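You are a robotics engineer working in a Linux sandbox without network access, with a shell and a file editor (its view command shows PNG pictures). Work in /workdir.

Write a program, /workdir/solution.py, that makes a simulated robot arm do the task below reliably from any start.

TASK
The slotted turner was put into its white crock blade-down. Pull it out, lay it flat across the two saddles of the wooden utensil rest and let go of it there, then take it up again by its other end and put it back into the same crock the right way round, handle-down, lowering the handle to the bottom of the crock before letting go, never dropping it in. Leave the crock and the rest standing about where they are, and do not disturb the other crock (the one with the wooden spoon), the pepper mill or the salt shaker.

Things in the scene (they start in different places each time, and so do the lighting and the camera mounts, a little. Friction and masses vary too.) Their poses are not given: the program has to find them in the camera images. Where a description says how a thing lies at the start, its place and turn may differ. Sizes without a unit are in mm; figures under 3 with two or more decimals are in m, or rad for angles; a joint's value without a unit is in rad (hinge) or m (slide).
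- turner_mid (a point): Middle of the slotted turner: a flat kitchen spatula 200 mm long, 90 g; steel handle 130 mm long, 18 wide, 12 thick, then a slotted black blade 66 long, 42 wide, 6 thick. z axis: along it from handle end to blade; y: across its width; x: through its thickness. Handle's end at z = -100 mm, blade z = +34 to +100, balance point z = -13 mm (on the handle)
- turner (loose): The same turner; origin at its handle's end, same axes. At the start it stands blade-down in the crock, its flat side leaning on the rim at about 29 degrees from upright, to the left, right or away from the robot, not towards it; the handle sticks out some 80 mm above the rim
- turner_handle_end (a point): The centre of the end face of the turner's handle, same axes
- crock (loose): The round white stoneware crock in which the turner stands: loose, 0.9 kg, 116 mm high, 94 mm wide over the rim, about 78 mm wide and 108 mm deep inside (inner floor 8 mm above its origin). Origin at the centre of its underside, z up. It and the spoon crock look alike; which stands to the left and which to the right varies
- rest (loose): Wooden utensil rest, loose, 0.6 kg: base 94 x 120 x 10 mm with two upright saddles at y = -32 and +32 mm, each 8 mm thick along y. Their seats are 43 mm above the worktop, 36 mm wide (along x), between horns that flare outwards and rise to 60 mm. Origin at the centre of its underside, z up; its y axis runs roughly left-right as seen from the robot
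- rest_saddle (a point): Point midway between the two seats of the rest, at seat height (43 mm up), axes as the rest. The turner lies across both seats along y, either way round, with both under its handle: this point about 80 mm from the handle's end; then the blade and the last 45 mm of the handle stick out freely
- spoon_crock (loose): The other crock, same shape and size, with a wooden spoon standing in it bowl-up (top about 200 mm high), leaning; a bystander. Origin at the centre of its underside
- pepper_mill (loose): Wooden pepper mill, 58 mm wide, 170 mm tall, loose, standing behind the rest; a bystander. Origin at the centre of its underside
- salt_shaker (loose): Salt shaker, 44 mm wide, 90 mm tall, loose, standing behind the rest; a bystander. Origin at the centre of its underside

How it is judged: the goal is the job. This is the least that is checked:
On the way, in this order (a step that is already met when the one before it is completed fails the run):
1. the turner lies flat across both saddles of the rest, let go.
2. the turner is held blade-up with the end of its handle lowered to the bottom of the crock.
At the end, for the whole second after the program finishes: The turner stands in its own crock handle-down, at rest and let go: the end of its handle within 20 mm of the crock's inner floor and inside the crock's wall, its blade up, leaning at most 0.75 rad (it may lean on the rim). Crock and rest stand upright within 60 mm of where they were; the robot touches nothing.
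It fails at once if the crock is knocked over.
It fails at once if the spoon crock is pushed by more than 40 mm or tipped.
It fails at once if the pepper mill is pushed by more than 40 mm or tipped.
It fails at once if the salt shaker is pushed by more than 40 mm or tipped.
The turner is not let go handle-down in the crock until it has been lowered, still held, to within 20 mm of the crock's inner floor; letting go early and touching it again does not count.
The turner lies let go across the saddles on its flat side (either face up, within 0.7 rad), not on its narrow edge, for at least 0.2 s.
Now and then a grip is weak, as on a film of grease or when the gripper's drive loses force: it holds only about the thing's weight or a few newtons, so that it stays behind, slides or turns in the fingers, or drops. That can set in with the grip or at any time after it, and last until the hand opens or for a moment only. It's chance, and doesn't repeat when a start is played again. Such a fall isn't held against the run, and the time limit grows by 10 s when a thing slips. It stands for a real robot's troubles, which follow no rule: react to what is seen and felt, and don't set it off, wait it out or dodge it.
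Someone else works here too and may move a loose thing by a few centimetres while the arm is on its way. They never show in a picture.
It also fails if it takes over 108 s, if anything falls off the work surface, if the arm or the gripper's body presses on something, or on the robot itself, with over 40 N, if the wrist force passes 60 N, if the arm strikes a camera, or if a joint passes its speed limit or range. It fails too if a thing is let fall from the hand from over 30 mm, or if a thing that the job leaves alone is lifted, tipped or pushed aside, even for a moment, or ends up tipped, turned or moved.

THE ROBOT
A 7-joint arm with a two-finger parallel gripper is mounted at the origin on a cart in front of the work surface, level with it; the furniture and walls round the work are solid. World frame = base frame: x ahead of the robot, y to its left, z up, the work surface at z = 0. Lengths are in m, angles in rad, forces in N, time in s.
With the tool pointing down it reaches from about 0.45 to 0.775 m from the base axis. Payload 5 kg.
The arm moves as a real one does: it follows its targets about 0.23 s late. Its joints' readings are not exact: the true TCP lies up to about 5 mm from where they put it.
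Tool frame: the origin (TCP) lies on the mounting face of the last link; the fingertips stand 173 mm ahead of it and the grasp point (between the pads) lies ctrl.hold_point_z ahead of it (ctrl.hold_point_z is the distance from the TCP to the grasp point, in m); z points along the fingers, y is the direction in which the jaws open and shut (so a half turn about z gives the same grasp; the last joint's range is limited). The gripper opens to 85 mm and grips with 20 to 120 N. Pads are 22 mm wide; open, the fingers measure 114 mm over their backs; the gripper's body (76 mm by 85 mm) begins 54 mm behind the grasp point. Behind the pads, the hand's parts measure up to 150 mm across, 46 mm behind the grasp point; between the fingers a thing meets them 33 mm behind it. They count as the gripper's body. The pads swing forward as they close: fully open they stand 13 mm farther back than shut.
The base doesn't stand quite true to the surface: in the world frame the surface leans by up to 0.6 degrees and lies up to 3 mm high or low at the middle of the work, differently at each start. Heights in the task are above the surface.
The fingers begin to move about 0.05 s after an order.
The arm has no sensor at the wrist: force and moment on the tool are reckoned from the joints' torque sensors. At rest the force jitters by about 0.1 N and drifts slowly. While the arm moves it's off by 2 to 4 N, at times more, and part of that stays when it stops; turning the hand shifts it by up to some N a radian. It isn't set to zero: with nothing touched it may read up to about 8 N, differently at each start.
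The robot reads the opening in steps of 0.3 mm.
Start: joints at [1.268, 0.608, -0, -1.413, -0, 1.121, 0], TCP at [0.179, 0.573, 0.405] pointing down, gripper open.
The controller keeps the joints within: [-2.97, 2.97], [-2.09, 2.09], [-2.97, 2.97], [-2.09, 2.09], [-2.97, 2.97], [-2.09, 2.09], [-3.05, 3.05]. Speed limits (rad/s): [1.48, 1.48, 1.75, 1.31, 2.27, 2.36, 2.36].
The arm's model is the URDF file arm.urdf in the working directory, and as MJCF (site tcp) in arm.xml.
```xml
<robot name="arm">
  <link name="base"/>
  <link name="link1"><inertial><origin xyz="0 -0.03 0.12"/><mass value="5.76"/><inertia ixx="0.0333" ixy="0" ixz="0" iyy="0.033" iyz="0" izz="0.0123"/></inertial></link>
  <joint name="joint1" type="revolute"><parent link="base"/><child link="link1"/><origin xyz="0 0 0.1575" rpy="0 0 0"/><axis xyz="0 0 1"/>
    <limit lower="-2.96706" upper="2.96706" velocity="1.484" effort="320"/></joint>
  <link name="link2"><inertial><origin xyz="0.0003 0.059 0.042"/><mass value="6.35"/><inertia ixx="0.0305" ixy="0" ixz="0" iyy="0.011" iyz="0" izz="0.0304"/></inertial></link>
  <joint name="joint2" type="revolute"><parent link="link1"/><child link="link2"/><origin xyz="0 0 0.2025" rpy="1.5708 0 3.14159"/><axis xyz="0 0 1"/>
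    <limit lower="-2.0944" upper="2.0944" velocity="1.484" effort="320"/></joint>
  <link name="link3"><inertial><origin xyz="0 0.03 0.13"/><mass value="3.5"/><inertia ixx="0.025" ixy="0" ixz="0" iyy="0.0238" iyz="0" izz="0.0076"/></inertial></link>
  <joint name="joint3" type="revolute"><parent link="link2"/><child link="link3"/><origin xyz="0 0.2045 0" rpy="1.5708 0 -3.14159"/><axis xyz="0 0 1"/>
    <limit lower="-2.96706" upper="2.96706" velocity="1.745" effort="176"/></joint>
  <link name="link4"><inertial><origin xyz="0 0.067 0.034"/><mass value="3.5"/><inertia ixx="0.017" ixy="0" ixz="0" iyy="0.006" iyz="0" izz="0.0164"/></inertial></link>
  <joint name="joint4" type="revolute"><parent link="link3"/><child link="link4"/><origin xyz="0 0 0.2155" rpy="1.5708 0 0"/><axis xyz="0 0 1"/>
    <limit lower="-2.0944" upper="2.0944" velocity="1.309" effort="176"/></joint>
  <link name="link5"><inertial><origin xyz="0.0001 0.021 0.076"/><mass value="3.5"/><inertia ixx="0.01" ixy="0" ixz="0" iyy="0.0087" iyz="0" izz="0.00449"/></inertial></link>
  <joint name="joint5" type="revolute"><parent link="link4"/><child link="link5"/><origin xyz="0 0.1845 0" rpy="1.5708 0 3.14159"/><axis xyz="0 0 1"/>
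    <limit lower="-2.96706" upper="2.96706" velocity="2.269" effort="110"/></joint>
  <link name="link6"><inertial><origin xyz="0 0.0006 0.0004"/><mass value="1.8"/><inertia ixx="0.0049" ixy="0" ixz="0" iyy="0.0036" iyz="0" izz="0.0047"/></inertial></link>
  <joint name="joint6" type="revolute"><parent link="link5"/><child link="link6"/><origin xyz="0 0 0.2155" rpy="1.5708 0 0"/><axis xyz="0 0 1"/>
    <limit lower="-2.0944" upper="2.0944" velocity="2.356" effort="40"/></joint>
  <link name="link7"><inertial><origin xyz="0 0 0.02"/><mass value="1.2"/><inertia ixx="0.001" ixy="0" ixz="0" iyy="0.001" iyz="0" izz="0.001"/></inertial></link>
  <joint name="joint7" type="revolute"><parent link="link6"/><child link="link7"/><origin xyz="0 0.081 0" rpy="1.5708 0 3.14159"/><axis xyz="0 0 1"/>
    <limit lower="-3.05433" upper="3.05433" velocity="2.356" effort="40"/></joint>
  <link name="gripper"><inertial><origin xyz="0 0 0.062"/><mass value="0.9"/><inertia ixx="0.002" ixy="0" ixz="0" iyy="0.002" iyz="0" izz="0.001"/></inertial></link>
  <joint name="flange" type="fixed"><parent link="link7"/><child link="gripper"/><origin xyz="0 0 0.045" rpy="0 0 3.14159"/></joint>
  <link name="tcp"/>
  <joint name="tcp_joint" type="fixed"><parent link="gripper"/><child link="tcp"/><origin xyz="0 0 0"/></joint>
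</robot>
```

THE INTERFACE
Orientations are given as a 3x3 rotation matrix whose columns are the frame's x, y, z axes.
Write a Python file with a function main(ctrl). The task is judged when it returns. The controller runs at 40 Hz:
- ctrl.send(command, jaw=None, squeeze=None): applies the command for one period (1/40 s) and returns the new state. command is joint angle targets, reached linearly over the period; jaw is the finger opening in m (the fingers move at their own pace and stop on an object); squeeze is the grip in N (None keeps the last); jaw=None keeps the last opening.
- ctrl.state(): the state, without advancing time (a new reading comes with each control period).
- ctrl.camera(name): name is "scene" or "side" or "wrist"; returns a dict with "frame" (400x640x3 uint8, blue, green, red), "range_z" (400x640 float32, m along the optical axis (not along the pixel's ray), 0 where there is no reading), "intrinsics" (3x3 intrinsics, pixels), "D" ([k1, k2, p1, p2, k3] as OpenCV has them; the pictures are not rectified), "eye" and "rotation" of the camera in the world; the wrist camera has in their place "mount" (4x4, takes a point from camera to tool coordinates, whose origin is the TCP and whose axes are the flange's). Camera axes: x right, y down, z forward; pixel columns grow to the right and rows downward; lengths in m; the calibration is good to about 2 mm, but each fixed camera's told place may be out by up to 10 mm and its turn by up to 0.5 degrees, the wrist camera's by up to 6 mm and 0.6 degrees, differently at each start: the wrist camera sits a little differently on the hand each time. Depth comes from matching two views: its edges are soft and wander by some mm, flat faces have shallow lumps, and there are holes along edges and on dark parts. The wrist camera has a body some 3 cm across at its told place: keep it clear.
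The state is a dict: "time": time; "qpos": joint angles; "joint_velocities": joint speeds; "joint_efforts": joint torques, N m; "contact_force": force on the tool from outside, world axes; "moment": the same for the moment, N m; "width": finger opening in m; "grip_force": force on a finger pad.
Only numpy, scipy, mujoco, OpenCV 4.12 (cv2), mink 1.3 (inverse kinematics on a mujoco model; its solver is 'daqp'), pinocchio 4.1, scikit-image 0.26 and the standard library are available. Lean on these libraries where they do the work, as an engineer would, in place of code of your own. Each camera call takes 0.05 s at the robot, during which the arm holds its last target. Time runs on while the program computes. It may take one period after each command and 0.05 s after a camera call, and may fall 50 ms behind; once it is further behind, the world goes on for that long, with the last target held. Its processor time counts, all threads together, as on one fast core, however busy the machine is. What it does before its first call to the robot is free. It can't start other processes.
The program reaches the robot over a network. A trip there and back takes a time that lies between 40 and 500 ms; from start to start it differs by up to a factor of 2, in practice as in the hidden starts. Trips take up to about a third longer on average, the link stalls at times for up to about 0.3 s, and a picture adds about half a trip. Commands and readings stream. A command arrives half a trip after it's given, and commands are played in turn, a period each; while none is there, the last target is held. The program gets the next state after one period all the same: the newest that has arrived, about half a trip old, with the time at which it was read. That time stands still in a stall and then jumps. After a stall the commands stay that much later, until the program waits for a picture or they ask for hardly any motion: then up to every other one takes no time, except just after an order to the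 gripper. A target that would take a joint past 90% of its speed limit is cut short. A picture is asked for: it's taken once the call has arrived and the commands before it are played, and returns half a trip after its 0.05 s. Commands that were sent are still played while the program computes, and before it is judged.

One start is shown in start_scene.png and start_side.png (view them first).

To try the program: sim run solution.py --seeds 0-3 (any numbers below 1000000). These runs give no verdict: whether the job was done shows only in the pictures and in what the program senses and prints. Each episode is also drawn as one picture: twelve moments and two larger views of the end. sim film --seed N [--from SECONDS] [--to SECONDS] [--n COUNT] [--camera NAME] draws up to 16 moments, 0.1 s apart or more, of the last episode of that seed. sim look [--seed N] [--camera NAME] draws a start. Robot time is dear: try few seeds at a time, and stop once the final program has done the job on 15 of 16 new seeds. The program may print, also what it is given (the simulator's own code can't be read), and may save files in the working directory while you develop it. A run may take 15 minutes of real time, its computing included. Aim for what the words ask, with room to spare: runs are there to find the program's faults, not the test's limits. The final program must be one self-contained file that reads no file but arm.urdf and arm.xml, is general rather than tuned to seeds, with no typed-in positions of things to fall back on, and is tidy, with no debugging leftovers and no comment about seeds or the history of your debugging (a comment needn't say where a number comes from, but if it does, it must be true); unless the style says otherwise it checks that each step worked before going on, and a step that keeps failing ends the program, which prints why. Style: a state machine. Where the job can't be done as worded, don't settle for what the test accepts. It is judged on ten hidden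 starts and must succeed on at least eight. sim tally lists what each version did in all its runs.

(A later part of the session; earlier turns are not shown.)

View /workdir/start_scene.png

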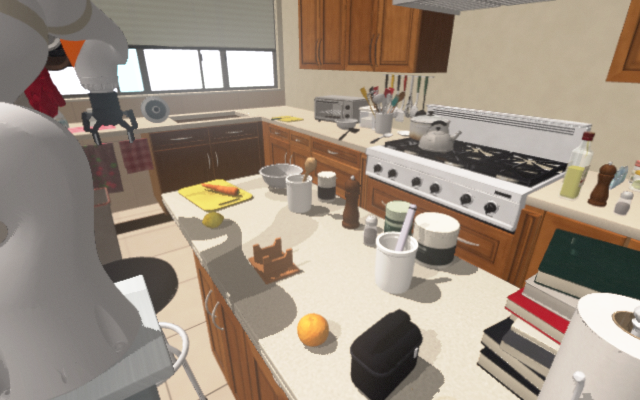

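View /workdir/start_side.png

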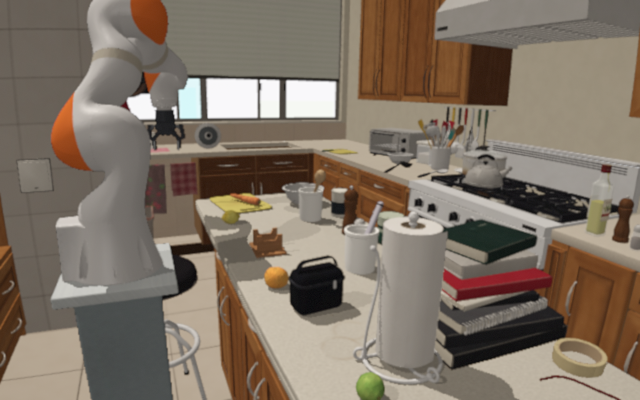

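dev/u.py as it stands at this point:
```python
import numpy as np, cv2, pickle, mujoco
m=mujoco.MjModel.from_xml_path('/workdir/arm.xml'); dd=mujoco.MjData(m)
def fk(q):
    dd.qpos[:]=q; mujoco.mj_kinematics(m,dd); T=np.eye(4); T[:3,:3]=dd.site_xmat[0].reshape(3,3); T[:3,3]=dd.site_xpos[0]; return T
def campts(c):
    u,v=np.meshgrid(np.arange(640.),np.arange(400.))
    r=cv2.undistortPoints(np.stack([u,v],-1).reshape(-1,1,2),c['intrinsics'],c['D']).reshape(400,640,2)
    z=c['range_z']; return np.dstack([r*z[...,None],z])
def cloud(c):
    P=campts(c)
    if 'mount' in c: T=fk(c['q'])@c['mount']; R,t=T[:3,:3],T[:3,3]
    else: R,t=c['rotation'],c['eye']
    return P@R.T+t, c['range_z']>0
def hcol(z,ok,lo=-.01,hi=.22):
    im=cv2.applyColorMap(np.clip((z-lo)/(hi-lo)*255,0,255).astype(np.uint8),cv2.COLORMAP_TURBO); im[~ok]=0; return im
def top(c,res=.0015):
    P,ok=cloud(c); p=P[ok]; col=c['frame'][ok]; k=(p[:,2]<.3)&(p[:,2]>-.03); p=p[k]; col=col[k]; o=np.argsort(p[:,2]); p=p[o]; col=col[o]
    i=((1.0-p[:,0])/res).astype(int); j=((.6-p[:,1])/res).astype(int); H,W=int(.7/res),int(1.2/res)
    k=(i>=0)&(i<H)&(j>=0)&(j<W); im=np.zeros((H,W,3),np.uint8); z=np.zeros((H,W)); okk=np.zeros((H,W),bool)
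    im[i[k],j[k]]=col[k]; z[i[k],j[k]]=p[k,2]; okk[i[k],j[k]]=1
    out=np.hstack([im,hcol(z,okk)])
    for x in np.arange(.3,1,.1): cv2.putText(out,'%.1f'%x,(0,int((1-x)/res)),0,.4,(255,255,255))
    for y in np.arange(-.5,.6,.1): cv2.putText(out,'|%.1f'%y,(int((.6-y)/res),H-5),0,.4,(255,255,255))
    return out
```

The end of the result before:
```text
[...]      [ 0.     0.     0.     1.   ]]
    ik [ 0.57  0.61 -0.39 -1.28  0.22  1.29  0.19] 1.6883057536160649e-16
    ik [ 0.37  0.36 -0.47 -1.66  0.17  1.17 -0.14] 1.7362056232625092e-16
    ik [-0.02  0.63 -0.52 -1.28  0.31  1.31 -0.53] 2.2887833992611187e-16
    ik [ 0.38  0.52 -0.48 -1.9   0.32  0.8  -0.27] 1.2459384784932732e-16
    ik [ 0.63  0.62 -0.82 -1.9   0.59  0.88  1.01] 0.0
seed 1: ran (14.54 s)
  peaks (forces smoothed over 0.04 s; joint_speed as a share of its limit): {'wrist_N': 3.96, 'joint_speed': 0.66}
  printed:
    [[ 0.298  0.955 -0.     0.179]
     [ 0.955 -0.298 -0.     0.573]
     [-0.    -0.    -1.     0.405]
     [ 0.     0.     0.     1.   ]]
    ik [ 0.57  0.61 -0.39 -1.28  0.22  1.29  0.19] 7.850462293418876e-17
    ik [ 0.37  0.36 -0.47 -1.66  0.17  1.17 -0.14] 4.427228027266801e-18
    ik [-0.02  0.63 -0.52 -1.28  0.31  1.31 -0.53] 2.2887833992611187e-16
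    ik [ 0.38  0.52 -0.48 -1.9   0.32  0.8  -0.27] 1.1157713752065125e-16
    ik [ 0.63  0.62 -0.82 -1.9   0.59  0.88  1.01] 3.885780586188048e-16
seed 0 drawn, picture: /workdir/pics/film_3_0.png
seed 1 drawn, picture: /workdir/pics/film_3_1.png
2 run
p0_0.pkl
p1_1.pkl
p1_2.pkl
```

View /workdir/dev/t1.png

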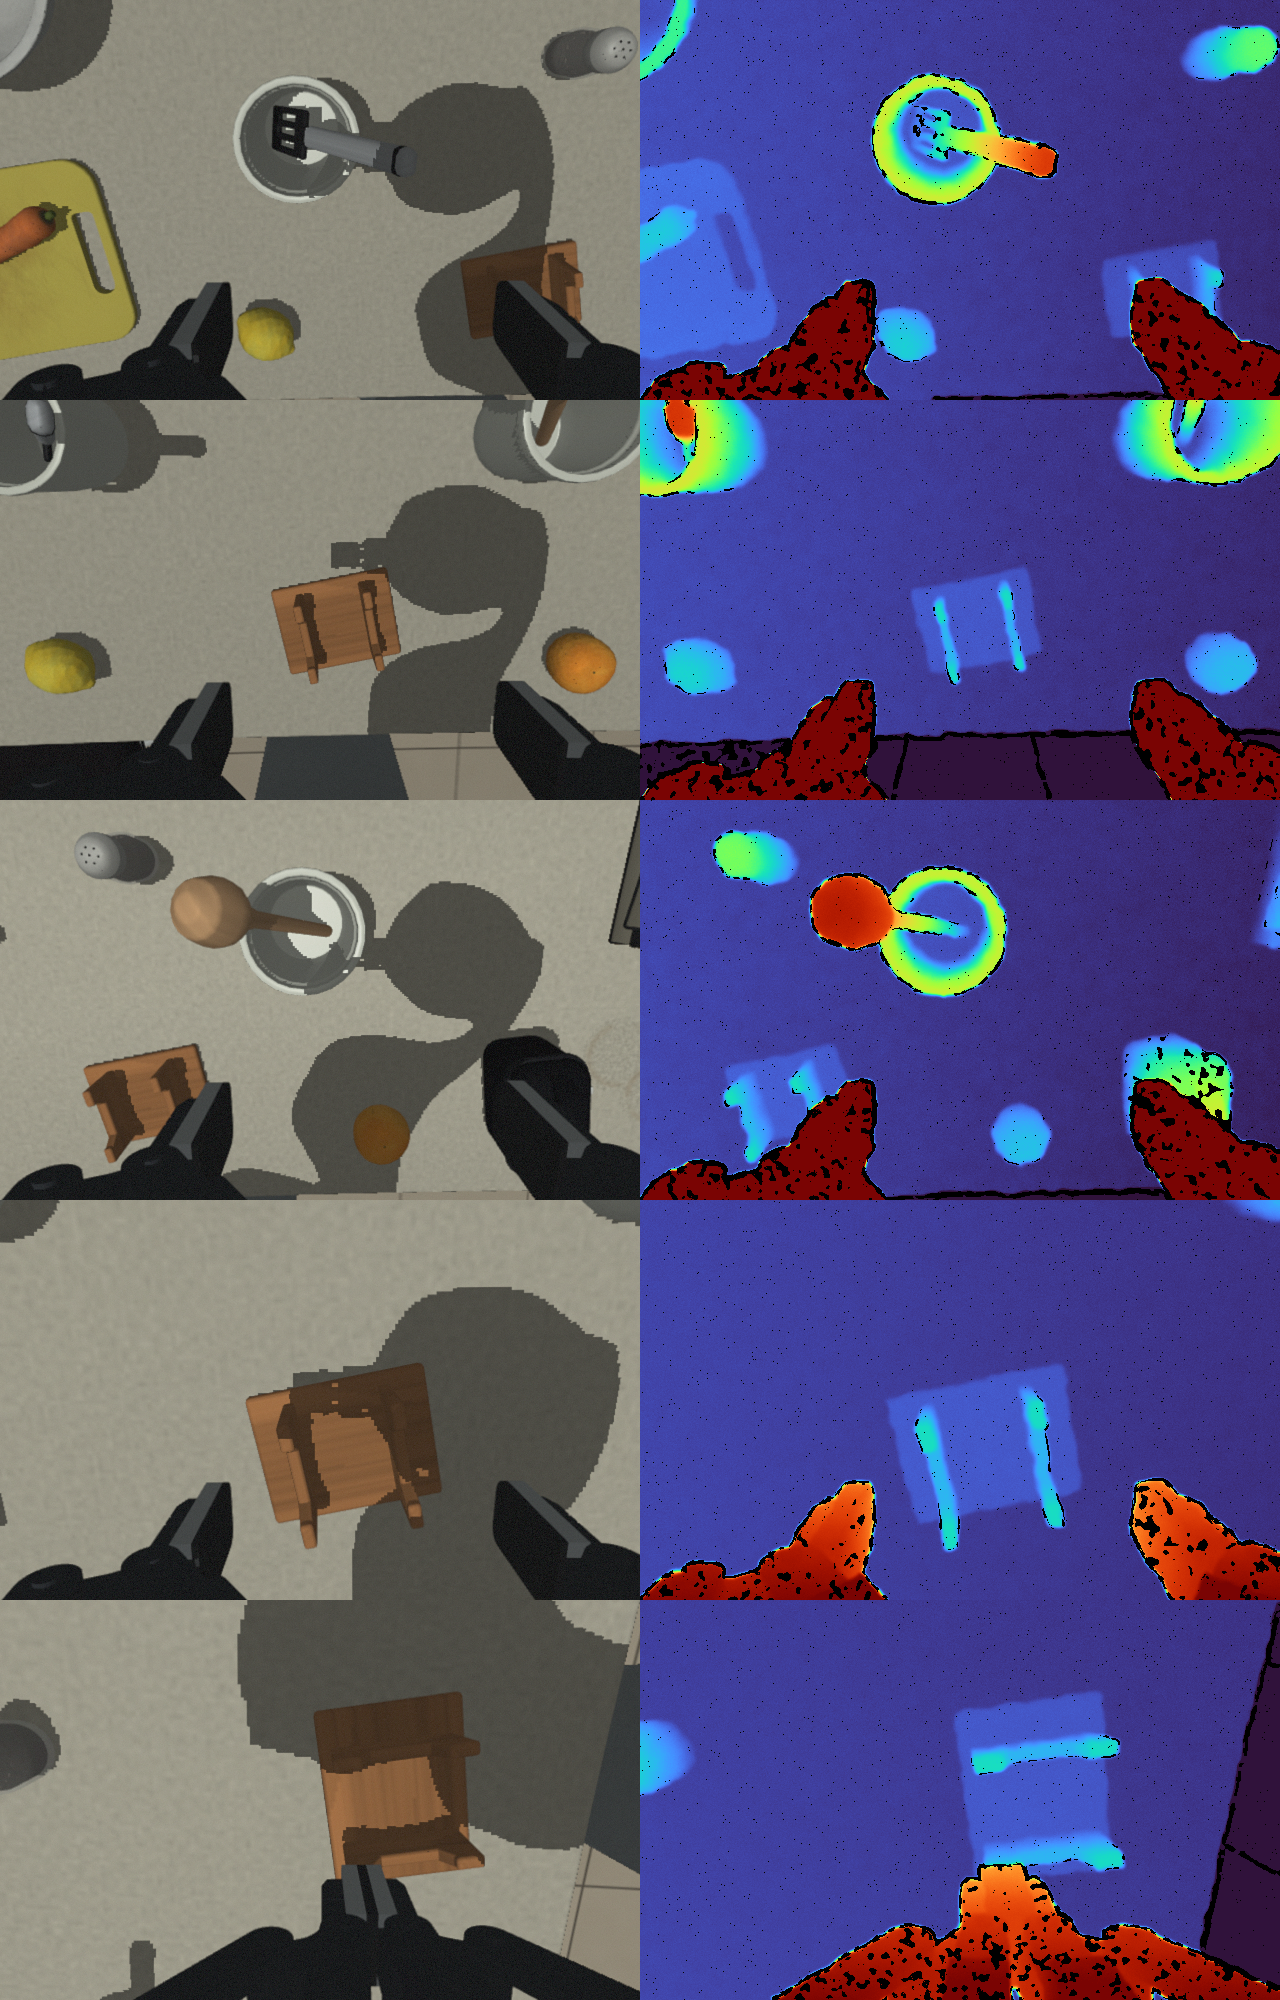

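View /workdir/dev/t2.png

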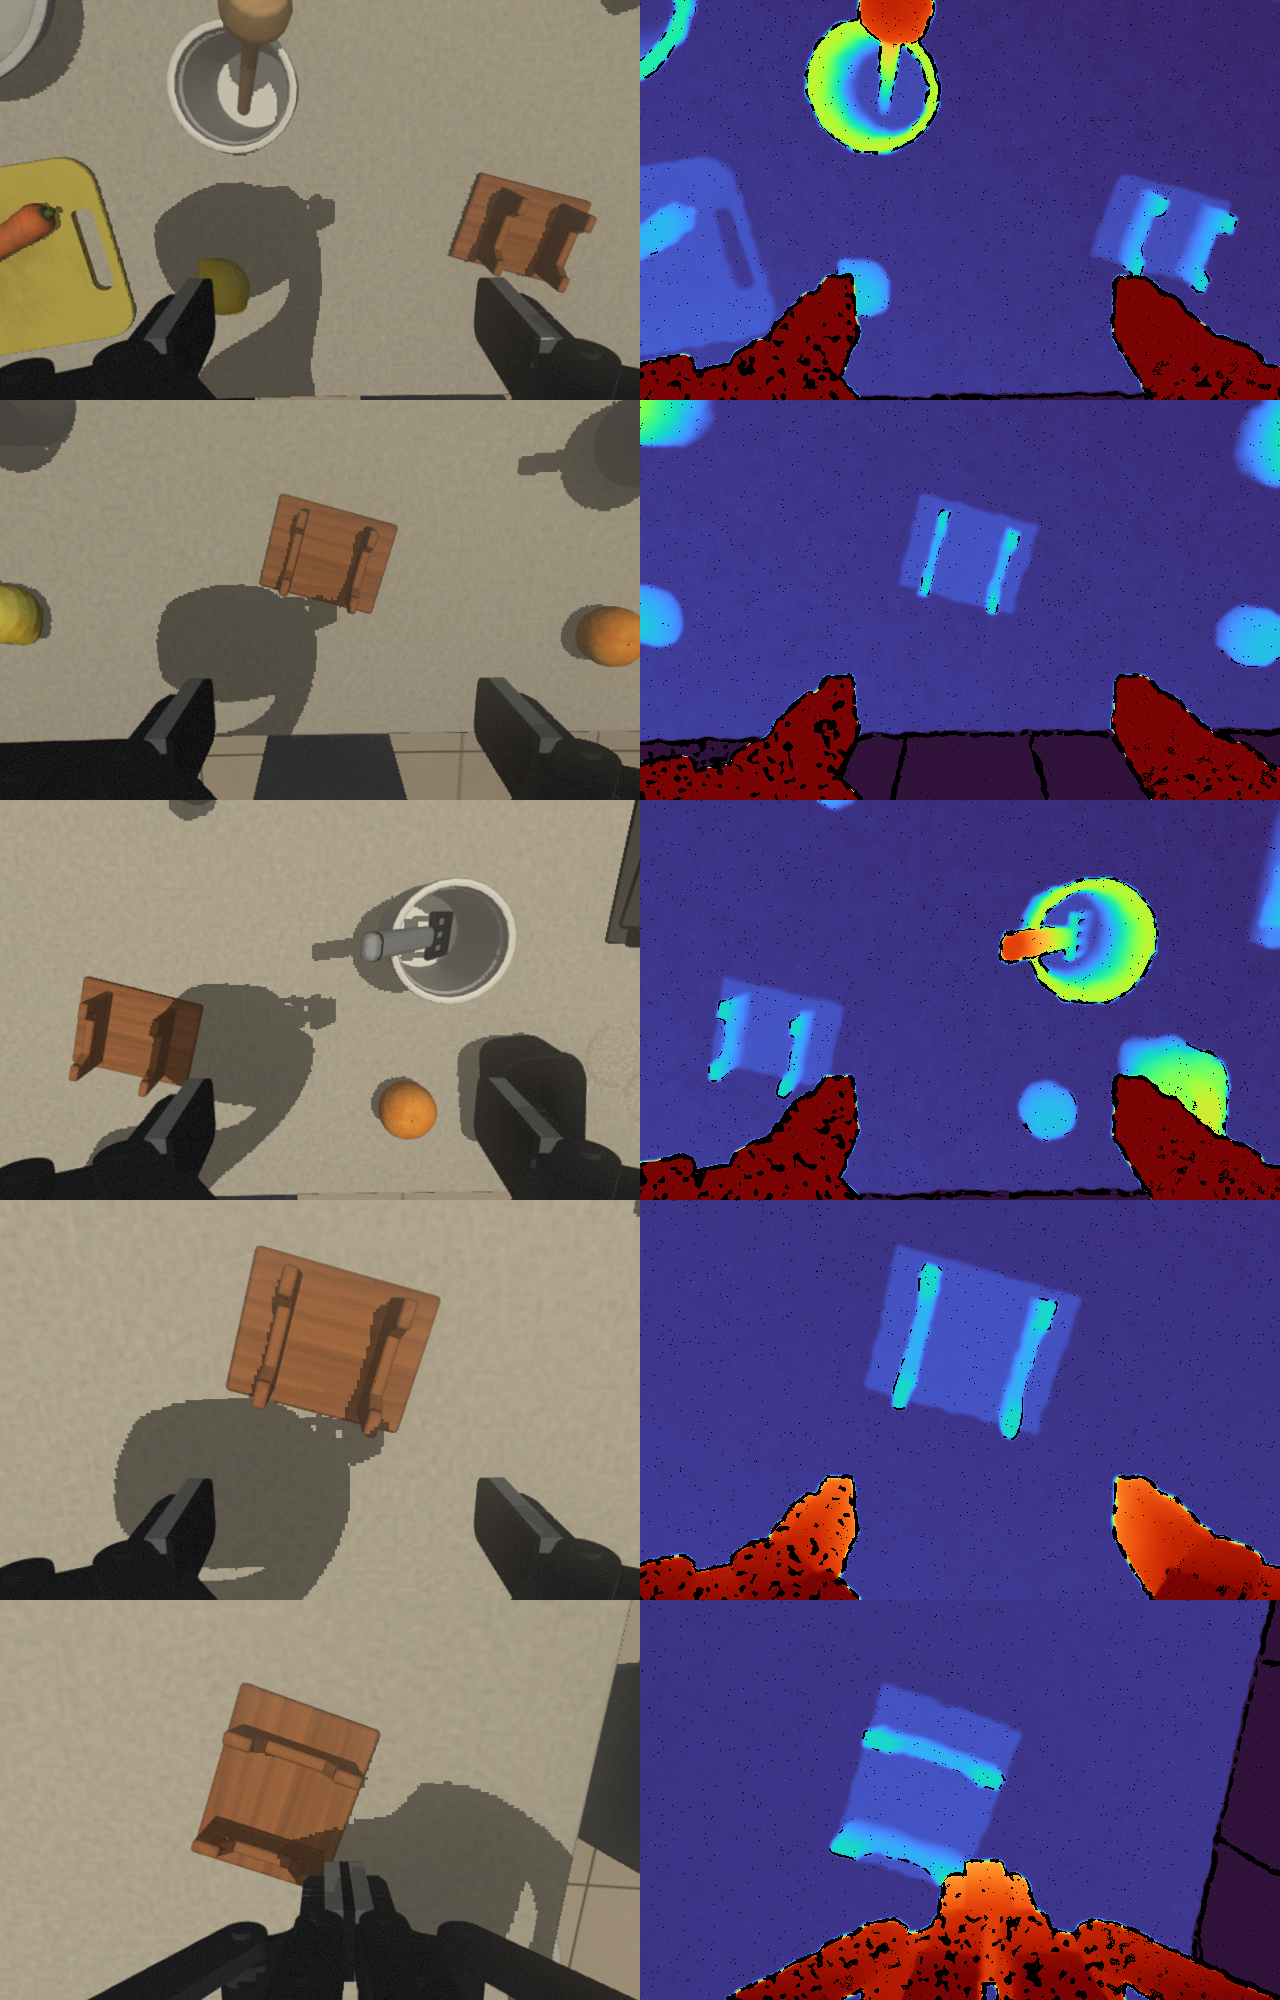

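```bash
cd /workdir/dev; cat > a1.py <<'E'
from u import *
np.set_printoptions(precision=4,suppress=True,linewidth=150)
ims=[]
for k in (1,2):
  d,log=pickle.load(open(f'data/p1_{k}.pkl','rb'))
  print(d[2]['mount'],d[2]['intrinsics'],d[2]['D'])
  for c in d[:2]+d[3:]:
    P,ok=cloud(c); p=P[ok]; p=p[(abs(p[:,2])<.02)&(p[:,0]>.33)&(p[:,0]<.8)&(abs(p[:,1])<.4)]
    A=np.c_[p[:,0]-.5,p[:,1],np.ones(len(p))]; w=np.ones(len(p),bool)
    for th in (.01,.006,.004,.003,.002,.002):
      co=np.linalg.lstsq(A[w],p[w,2],rcond=None)[0]; w=abs(A@co-p[:,2])<th
    print(c['name'],co,np.std((A@co-p[:,2])[w]),w.mean())
  for c in (d[2],d[3],d[7]):
    P=campts(c)@c['mount'][:3,:3].T+c['mount'][:3,3]; ok=(c['range_z']>0)&(P[...,2]<.185); p=P[ok]*1000
    for s in (1,-1):
      a=p[(p[:,1]*s>0)&(p[:,2]>135)&(p[:,2]<155)]
      b=p[(p[:,1]*s>0)]
      print(c['w'],s,len(a),'x',np.percentile(a[:,0],[5,50,80,95]),'y',np.percentile(a[:,1],[5,25,50,75,95]),'z',np.percentile(b[:,2],[95,99,99.8]))
    im=np.zeros((500,1200,3),np.uint8)
    for q in p:
      cv2.circle(im,(int(400+q[1]*5),int((190-q[2])*4)),0,(255,255,255)); cv2.circle(im,(int(1000+q[0]*5),int((190-q[2])*4)),0,(255,255,0))
    ims.append(cv2.resize(im,None,fx=.7,fy=.7,interpolation=cv2.INTER_AREA))
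  t=np.array([s['time'] for c,s in log]); q=np.array([s['qpos'] for c,s in log]); cq=np.array([c for c,s in log]); F=np.array([s['contact_force'] for c,s in log])
  print([ (l,round(float(np.abs(q[l:60+l]-cq[:60]).mean()),4)) for l in range(8,26,2)])
  print(np.c_[t,F,np.abs(q-cq).max(1),[s['width'] for c,s in log]][::8])
cv2.imwrite('t.png',np.hstack([np.vstack(ims[:3]),np.vstack(ims[3:])]))
E
python a1.py
```

View /workdir/dev/t.png

View /workdir/pics/film_3_0.png

```text
[[ 0.0005 -0.966  -0.2584  0.0641]
 [ 1.      0.0006 -0.0002 -0.0106]
 [ 0.0003 -0.2584  0.966   0.0306]
 [ 0.      0.      0.      1.    ]] [[432.5027   0.     324.4493]
 [  0.     432.5027 204.4992]
 [  0.       0.       1.    ]] [0.0415 0.     0.     0.     0.    ]
scene [-0.0047  0.0108  0.0095] 0.0010488087264855638 0.7091984172853777
side [-0.0085  0.0083 -0.0021] 0.0011181305487133286 0.4732351726985001
wrist [-0.0014  0.0188 -0.0004] 0.0008238469473229709 0.915118494501454
wrist [0.0001 0.0175 0.0025] 0.0008212038222648451 0.9014801934266877
wrist [0.0014 0.0172 0.0043] 0.0008219076330238463 0.9054745618852663
wrist [0.0002 0.0162 0.0028] 0.0007042327950639442 0.9002477299228713
wrist [0.0106 0.0077 0.0032] 0.0007033754446310544 0.8846190298320241
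scene [-0.0042  0.0111  0.0096] 0.0010499091075479073 0.7088136353442476
0.085365 1 2910 x [-13.2621   0.0049   6.1403   6.783 ] y [44.2671 44.6618 44.9989 46.6344 56.2237] z [153.4785 165.9918 179.4479]
0.085365 -1 2036 x [-12.4637   2.1147   5.8806   6.3606] y [-54.9913 -46.6251 -41.6379 -40.9036 -40.6106] z [148.6215 161.1645 174.6722]
0.08509399999999999 1 2667 x [-13.246    0.6628   6.1767   6.8719] y [44.1861 44.547  44.8792 46.8504 55.9431] z [153.7429 167.3383 177.8075]
0.08509399999999999 -1 1799 x [-13.2333   1.9194   5.8888   6.3115] y [-55.4195 -47.4527 -42.3411 -40.7113 -40.3752] z [148.0875 162.4524 177.6735]
0.0 1 1402 x [-8.7053  6.2323  6.6989  7.0316] y [ 0.6287  3.0712  6.0588 10.9427 37.851 ] z [152.287  163.5969 174.6574]
0.0 -1 1117 x [-5.8051  4.3483  6.5004  6.8623] y [-27.1583  -8.6846  -4.934   -2.5349  -0.5081] z [153.0894 164.7754 176.9874]
[(8, 0.0367), (10, 0.0281), (12, 0.0196), (14, 0.0111), (16, 0.0041), (18, 0.0075), (20, 0.0149), (22, 0.0226), (24, 0.0302)]
[[ 0.95    1.795   1.8988 -3.2565  0.0011  0.0854]
 [ 1.15    1.8398  1.9521 -3.2948  0.0757  0.0854]
 [ 1.35   -3.3269  2.908  -3.7432  0.2217  0.0851]
 [ 1.5417 -2.7246  4.1405 -4.6116  0.3391  0.0851]
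 [ 1.75    1.6224  5.3251 -5.6508  0.3581  0.0851]
 [ 1.95    6.2288  3.1423 -4.8939  0.2807  0.0851]
 [ 2.15    6.77   -0.9826 -3.8515  0.1288  0.0851]
 [ 2.35    7.2311 -4.6869 -5.1854  0.0329  0.0851]
 [ 2.55    6.1016 -2.1074 -4.1665  0.0062  0.0851]
 [ 2.75    5.9161 -1.5553 -4.4916  0.0011  0.0851]
 [ 3.2917  6.2674 -1.3653 -4.4781  0.0309  0.0851]
 [ 3.4917  5.7214  0.5577 -4.0356  0.1177  0.0851]
 [ 3.6833  6.5764  1.0454 -4.24    0.1964  0.0851]
 [ 3.8917  7.3452 -0.4109 -3.621   0.2102  0.0851]
 [ 4.0917  6.9546 -0.91   -3.8994  0.154   0.0851]
 [ 4.2833  6.4388 -2.4253 -4.519   0.0652  0.0851]
 [ 4.4917  6.9221 -2.312  -3.1184  0.0144  0.0851]
 [ 4.6917  6.2977 -1.5307 -3.3701  0.0027  0.0851]
 [ 5.2333  6.3394 -1.5673 -3.563   0.0007  0.0851]
 [ 5.4333  6.3583 -1.5136 -3.6474  0.0501  0.0851]
 [ 5.6333  3.9341  0.0869 -4.1801  0.1434  0.0851]
 [ 5.825   4.2247  0.5571 -4.3374  0.2116  0.0851]
 [ 6.0333  5.5645  0.2504 -4.0495  0.2071  0.0851]
 [ 6.2333  5.8401 -2.3976 -4.2525  0.1316  0.0851]
 [ 6.4333  6.1318 -2.661  -3.5595  0.0459  0.0851]
 [ 6.6333  5.4887 -1.3251 -3.5282  0.0099  0.0851]
 [ 6.8333  5.0281 -0.1784 -4.3103  0.0018  0.0851]
 [ 7.375   4.9444  0.1722 -4.1103  0.0099  0.0851]
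 [ 7.575   5.0475  0.0068 -3.9847  0.1141  0.0851]
 [ 7.775   7.0037 -3.9515 -2.0429  0.2618  0.0851]
 [ 7.975   6.9298 -5.7616 -1.6535  0.3415  0.0851]
 [ 8.175   6.9204 -4.0796 -2.9255  0.3102  0.0851]
 [ 8.375   5.8895 -3.2041 -3.8963  0.1696  0.0851]
 [ 8.575   5.4494 -2.2249 -4.4133  0.0508  0.0851]
 [ 8.775   7.2103 -3.1707 -3.5498  0.0102  0.0851]
 [ 8.975   6.9369 -3.8148 -2.8163  0.0019  0.0851]
 [ 9.5167  6.6333 -4.032  -2.7667  0.0138  0.0851]
 [ 9.7167  6.6379 -4.1754 -2.8502  0.0861  0.0751]
 [ 9.9167  6.9833 -4.4696 -1.2744  0.1877  0.0461]
 [10.1167  7.5311 -3.0692 -2.2501  0.2765  0.0144]
 [10.3167  7.3843 -5.0883 -2.2167  0.339   0.    ]
 [10.5167  6.4759 -4.4358 -3.1409  0.3725  0.    ]
 [10.7167  6.2277 -6.4437 -1.0057  0.3767  0.    ]
 [10.9167  5.771  -6.6209 -3.301   0.3513  0.    ]
 [11.1167  3.2205 -8.9273 -4.2845  0.2963  0.    ]
 [11.3167  2.2426 -9.2176 -4.6028  0.2118  0.    ]
 [11.5167  1.496  -8.9737 -4.7067  0.1031  0.    ]
 [11.7167  1.7514 -9.1507 -4.3224  0.0297  0.    ]
 [11.9167  1.9826 -9.2464 -4.9368  0.006   0.    ]
 [12.1167  1.8876 -9.3969 -5.0556  0.0011  0.    ]]
[[ 0.0005 -0.966  -0.2584  0.0641]
 [ 1.      0.0006 -0.0002 -0.0106]
 [ 0.0003 -0.2584  0.966   0.0306]
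 [ 0.      0.      0.      1.    ]] [[432.5027   0.     324.4493]
 [  0.     432.5027 204.4992]
 [  0.       0.       1.    ]] [0.0415 0.     0.     0.     0.    ]
scene [-0.0069  0.0015 -0.0008] 0.0010569207792392038 0.6826606818093874
side [-0.0057 -0.0096 -0.0039] 0.00114350383320994 0.41686153846153845
wrist [-0.0099  0.0067 -0.0008] 0.0008201807800799496 0.8965124517457606
wrist [-0.0083  0.0053  0.0009] 0.000819694258039788 0.9097471121517106
wrist [-0.0074  0.005   0.0016] 0.0008239102804901196 0.9030025933163723
wrist [-0.0083  0.0041  0.0008] 0.0007015525720377364 0.887485469649287
wrist [-0.0033  0.0016  0.0011] 0.0007043549497590675 0.8900010087537408
scene [-0.0068  0.0014 -0.0009] 0.0010384790480486082 0.7050510540823853
0.085365 1 2831 x [-12.338    1.4629   7.0507   7.8589] y [38.2277 38.5978 38.9341 41.009  50.4501] z [152.5112 166.1209 179.1431]
0.085365 -1 2154 x [-11.4291   2.9663   6.9622   7.4626] y [-59.52   -51.417  -47.2974 -46.8345 -46.3924] z [148.5016 159.788  174.7282]
0.08509399999999999 1 2870 x [-12.4897   1.0954   6.9321   7.7569] y [38.0088 38.3804 38.6989 40.6517 50.2212] z [152.7683 164.9251 177.199 ]
0.08509399999999999 -1 2197 x [-12.1999   2.7608   6.9564   7.4608] y [-59.7931 -50.8365 -47.0576 -46.6773 -46.2343] z [150.1064 162.7437 178.367 ]
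0.0 1 754 x [-8.6125  4.1726  7.0812  7.48  ] y [ 0.3495  1.7385  4.7617  7.5265 36.3253] z [148.1763 162.3761 175.7176]
0.0 -1 1854 x [-9.5984  6.9397  7.4204  7.7311] y [-24.6568 -11.6603  -7.001   -3.5229  -0.7656] z [154.9016 164.4903 175.4956]
[(8, 0.0405), (10, 0.0319), (12, 0.0234), (14, 0.0149), (16, 0.0067), (18, 0.0047), (20, 0.0115), (22, 0.0192), (24, 0.0269)]
[[ 1.025  -0.2088 -2.9067 -0.9038  0.0011  0.0854]
 [ 1.225  -0.1881 -2.9329 -0.8603  0.0757  0.0854]
 [ 1.425  -3.9594 -1.0566 -1.0104  0.2256  0.0851]
 [ 1.625  -4.5051 -0.2075 -1.0376  0.3482  0.0851]
 [ 1.825  -3.4589  0.2423 -0.8981  0.379   0.0851]
 [ 2.0333 -1.3022 -0.0516 -1.3376  0.2955  0.0851]
 [ 2.2333 -1.034  -3.2754 -0.8233  0.1404  0.0851]
 [ 2.425  -3.6437 -3.9563 -0.0625  0.0401  0.0851]
 [ 2.625  -4.5774 -0.8396 -1.4138  0.0077  0.0851]
 [ 2.825  -5.2691 -0.0775 -2.0037  0.0014  0.0851]
 [ 3.3917 -5.8159  0.0678 -1.5966  0.0309  0.0851]
 [ 3.6    -4.7712  1.1388 -1.7829  0.1186  0.0851]
 [ 3.7917 -3.9693  1.9323 -1.8733  0.2011  0.0851]
 [ 3.9917 -4.3651 -0.3038 -1.3078  0.2223  0.0851]
 [ 4.1917 -3.1147 -2.0952 -1.1716  0.1672  0.0851]
 [ 4.3917 -4.4822 -2.2611 -1.6044  0.0718  0.0851]
 [ 4.5917 -4.3798 -1.7952 -1.0039  0.0175  0.0851]
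 [ 4.7917 -3.5327 -0.6178 -0.4023  0.0034  0.0851]
 [ 5.3667 -3.2003 -0.7085  0.3739  0.0007  0.0851]
 [ 5.5667 -3.2209 -0.764   0.3871  0.0501  0.0851]
 [ 5.775  -5.1716 -0.1294  0.1673  0.1452  0.0851]
 [ 5.9667 -7.0916  0.6278 -0.8677  0.2174  0.0851]
 [ 6.1667 -5.896  -0.8161 -0.5654  0.2202  0.0851]
 [ 6.3667 -4.2319 -1.5542 -1.5698  0.1445  0.0851]
 [ 6.575  -3.3071 -1.2149 -1.528   0.0513  0.0851]
 [ 6.7667 -4.5228 -1.9601 -0.3684  0.0121  0.0851]
 [ 6.9667 -3.4035 -0.0222 -0.6368  0.0023  0.0851]
 [ 7.5417 -3.9708 -0.5297 -0.5746  0.0099  0.0851]
 [ 7.7417 -3.8868 -0.563  -0.4583  0.1142  0.0851]
 [ 7.9417 -3.1054 -5.7239  1.7994  0.2684  0.0851]
 [ 8.1417 -2.4644 -3.6009  1.6953  0.3579  0.0851]
 [ 8.3417 -2.6814 -4.4579 -0.3853  0.3315  0.0851]
 [ 8.5417 -3.3985 -2.8901 -0.8482  0.189   0.0851]
 [ 8.75   -4.4345 -1.0178 -1.257   0.0575  0.0851]
 [ 8.95   -4.3083 -2.7449 -0.748   0.0117  0.0851]
 [ 9.15   -3.1124 -4.0254 -0.0187  0.0021  0.0851]
 [ 9.7167 -3.0596 -3.5156  0.1663  0.0138  0.0851]
 [ 9.925  -3.2454 -3.5338  0.1583  0.0864  0.0772]
 [10.1167 -3.1261 -3.3678  0.3177  0.1928  0.0499]
 [10.325  -3.3064 -3.1134  0.6107  0.2842  0.0171]
 [10.5167 -2.9417 -0.9926  0.7145  0.3559  0.    ]
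 [10.7167 -3.8386 -1.8303  0.3125  0.3933  0.    ]
 [10.9167 -4.0828  0.0385 -0.4283  0.3994  0.    ]
 [11.1167 -4.5707  0.7556 -0.8405  0.3742  0.    ]
 [11.3167 -4.6332  1.0565 -0.2262  0.3177  0.    ]
 [11.5167 -4.8193  1.3741 -0.8262  0.2299  0.    ]
 [11.7167 -6.1365  1.7179 -2.0104  0.116   0.    ]
 [11.9167 -5.8078  1.7124 -2.2725  0.0357  0.    ]
 [12.1167 -5.6332  1.4173 -1.6073  0.0074  0.    ]
 [12.325  -5.7425  1.5494 -1.5431  0.0013  0.    ]]
```

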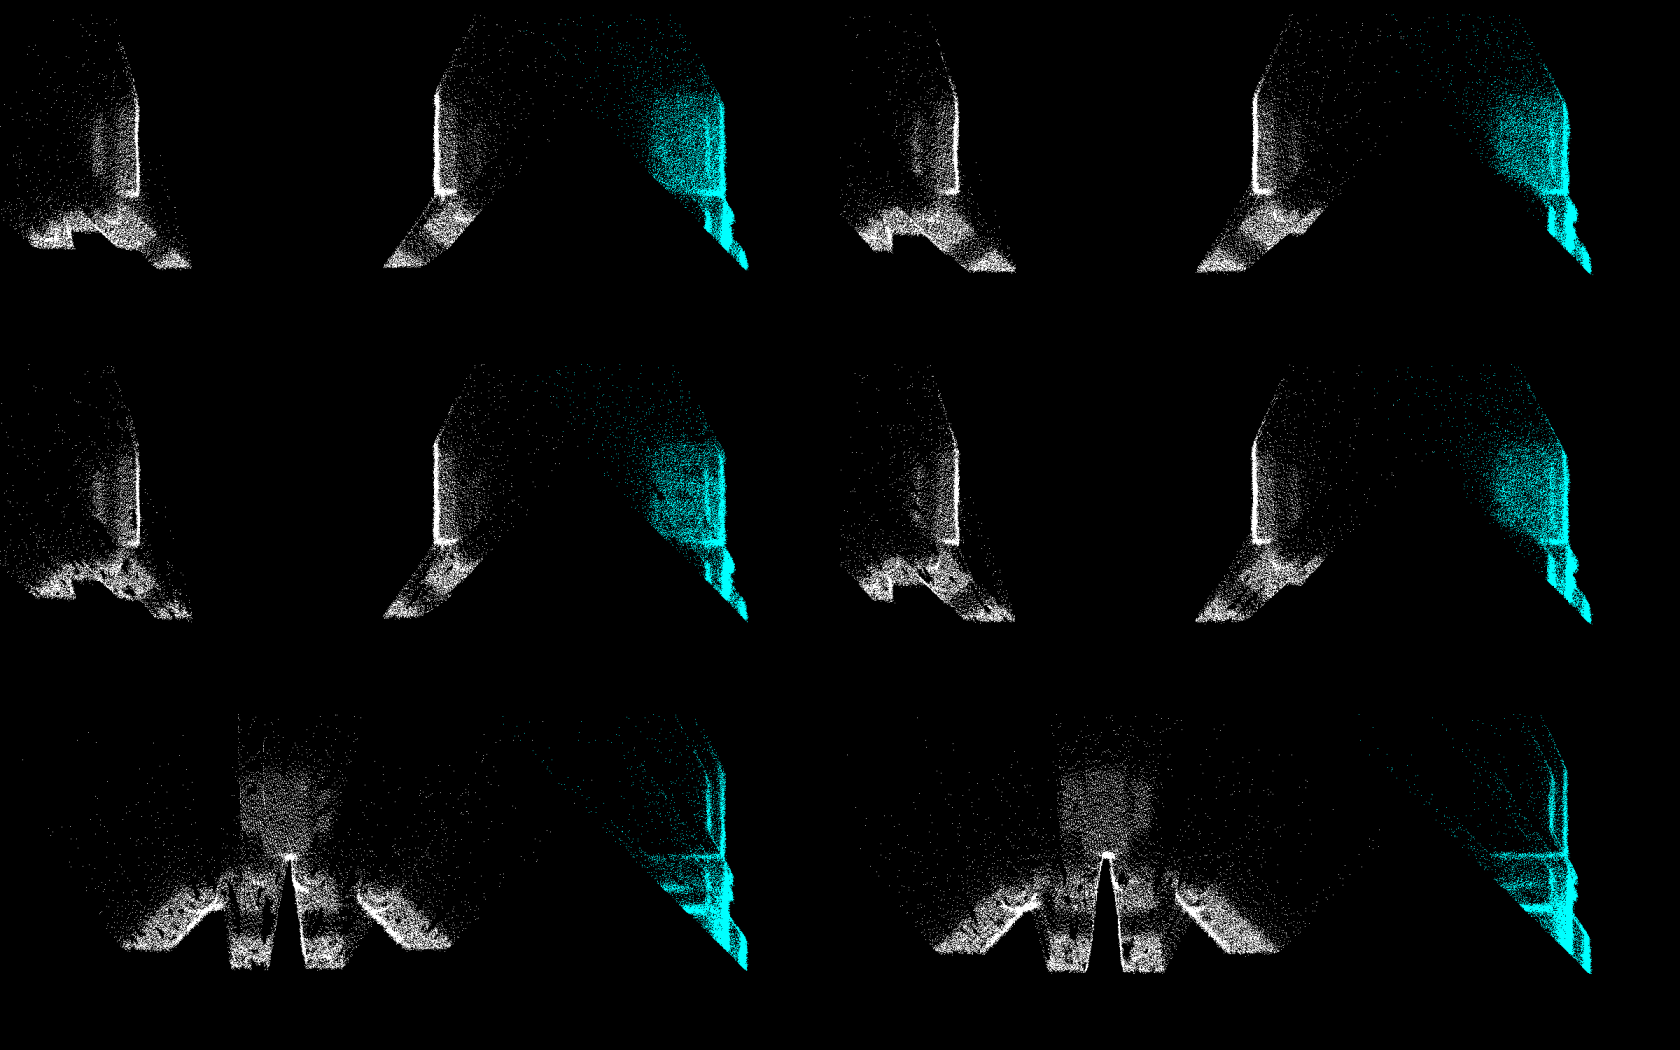

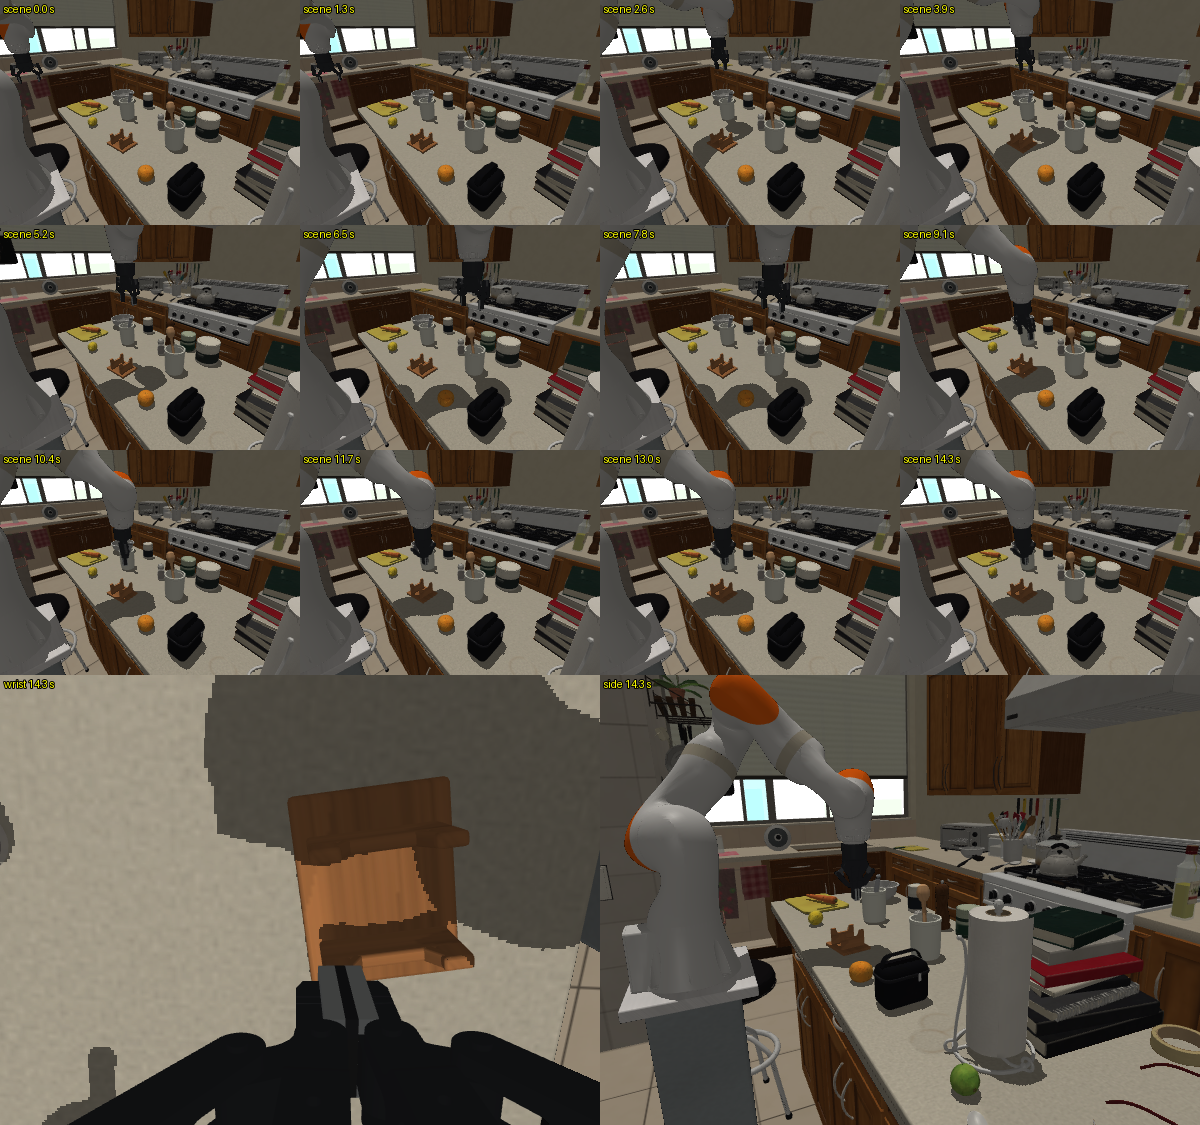

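```bash
cd /workdir/dev; cat > a2.py <<'E'
from u import *
np.set_printoptions(precision=2,suppress=True,linewidth=150)
d,_=pickle.load(open('data/p1_1.pkl','rb')); e,_=pickle.load(open('data/p1_2.pkl','rb'))
def z(c,x0,y0,w,h,f,g=1): 
    return cv2.resize((255*(c['frame'][y0:y0+h,x0:x0+w]/255)**g).astype(np.uint8),None,fx=f,fy=f,interpolation=cv2.INTER_CUBIC)
r1=np.hstack([z(d[3],225,70,200,130,4),z(e[5],340,70,200,130,4)])
r2=np.hstack([z(d[3],440,270,200,130,4,.5),z(e[7],270,240,200,130,4,.5)])
def good(c):
    zz=c['range_z']; k=np.ones((3,3),np.uint8); return (zz>0)&(cv2.dilate(zz,k)-cv2.erode(zz,k)<.03*zz)
im=np.zeros((520,1600,3),np.uint8)
c=e[5]; P,ok=cloud(c); p=P[good(c)]; r=p[(abs(p[:,2]-.114)<.006)&(p[:,0]>.52)&(p[:,1]<-.15)&(p[:,1]>-.35)]
from scipy.optimize import least_squares
s=least_squares(lambda x:np.hypot(*(r[:,:2]-x).T)-.044,r[:,:2].mean(0),loss='cauchy',f_scale=.003).x; print(s*1000)
for q in p: cv2.circle(im,(int(np.hypot(*(q[:2]-s))*2500),int(510-q[2]*2500)),0,(255,255,255))
im[:,300:]=0
for x in range(0,120,10): im[:8,int(x*2.5)]=(0,0,255)
c=e[6]; P,ok=cloud(c); p=P[good(c)]; b=p[(p[:,2]>.007)&(p[:,2]<.07)&(abs(p[:,1])<.12)&(p[:,0]<.58)]
(cx,cy),(w,h),a=cv2.minAreaRect((b[:,:2]*1000).astype(np.float32)); print(cx,cy,w,h,a)
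a=np.radians(a if w<h else a-90); R=np.array([[np.cos(a),-np.sin(a)],[np.sin(a),np.cos(a)]]); l=(p[:,:2]*1000-[cx,cy])@R
for q,h in zip(l,p[:,2]*1000):
    if abs(q[0])<65 and abs(q[1])<65:
        cv2.circle(im,(int(625+q[0]*5),int(480-h*5)),0,(255,255,255)); cv2.circle(im,(int(1275+q[1]*5),int(480-h*5)),0,(255,255,255))
for x in range(-60,61,10): im[:8,625+5*x]=(0,0,255); im[:8,1275+5*x]=(0,0,255)
cv2.imwrite('t.png',np.vstack([r1,r2,im]))
for D in (d,e):
  for c in (D[6],D[7]):
    P,ok=cloud(c); p=P[good(c)]; b=p[(p[:,2]>.008)&(p[:,2]<.016)&(abs(p[:,1])<.12)&(p[:,0]<.58)]
    print(cv2.minAreaRect((b[:,:2]*1000).astype(np.float32)))
E
python a2.py
```

View /workdir/dev/t.png

```text
[ 605.3  -282.54]
498.8040771484375 7.2837677001953125 121.34198760986328 94.97350311279297 74.5979995727539
((429.325927734375, -4.089942932128906), (96.41094207763672, 123.53190612792969), 12.10908031463623)
((433.632080078125, 0.4614715576171875), (95.61937713623047, 121.49736785888672), 11.39789867401123)
((498.93194580078125, 7.342369079589844), (120.79373168945312, 93.8596420288086), 74.74937438964844)
((507.08843994140625, 5.720146179199219), (120.14747619628906, 94.57117462158203), 75.33704376220703)
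```

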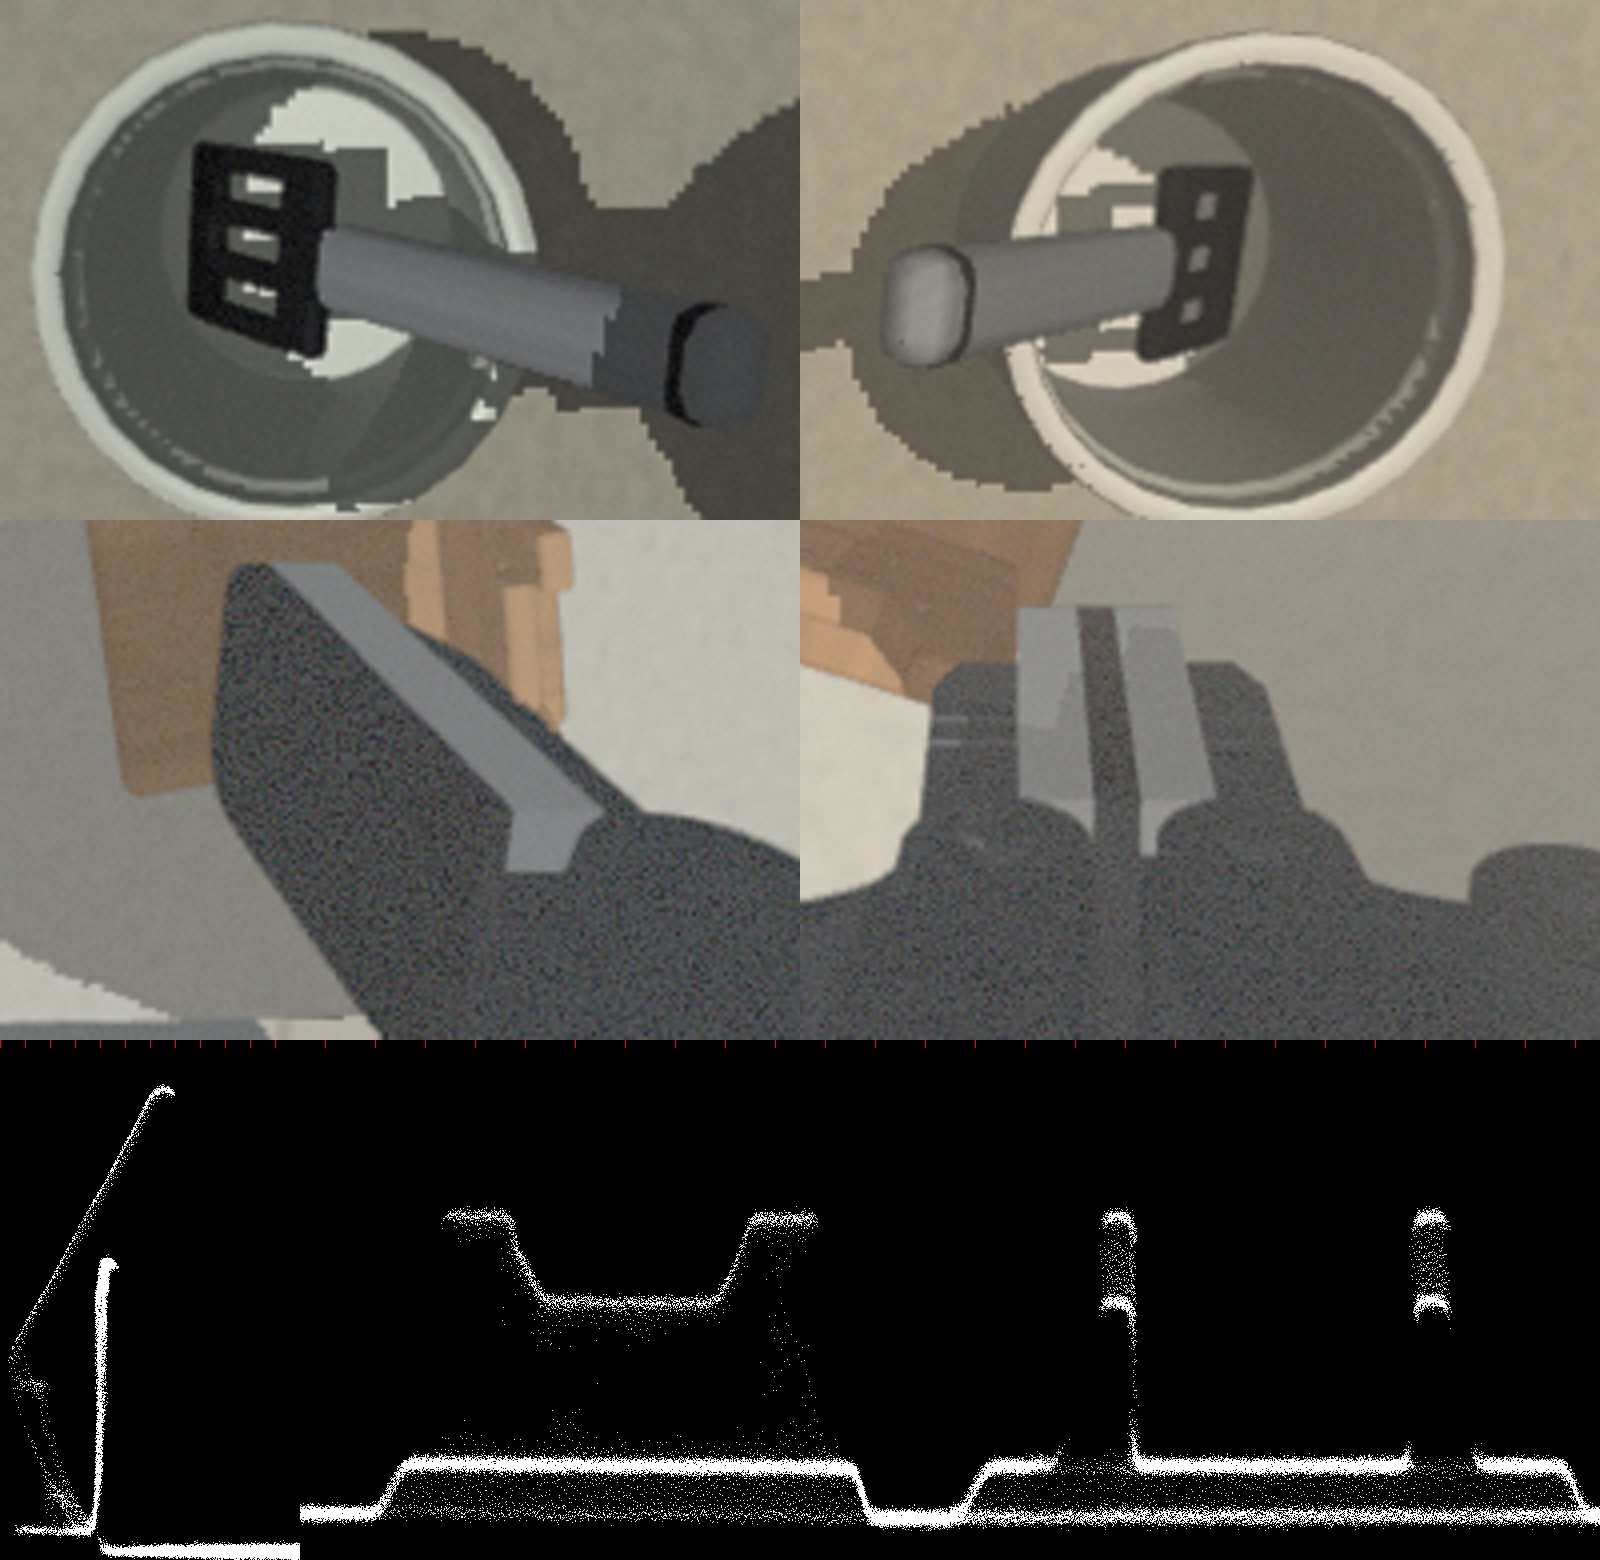

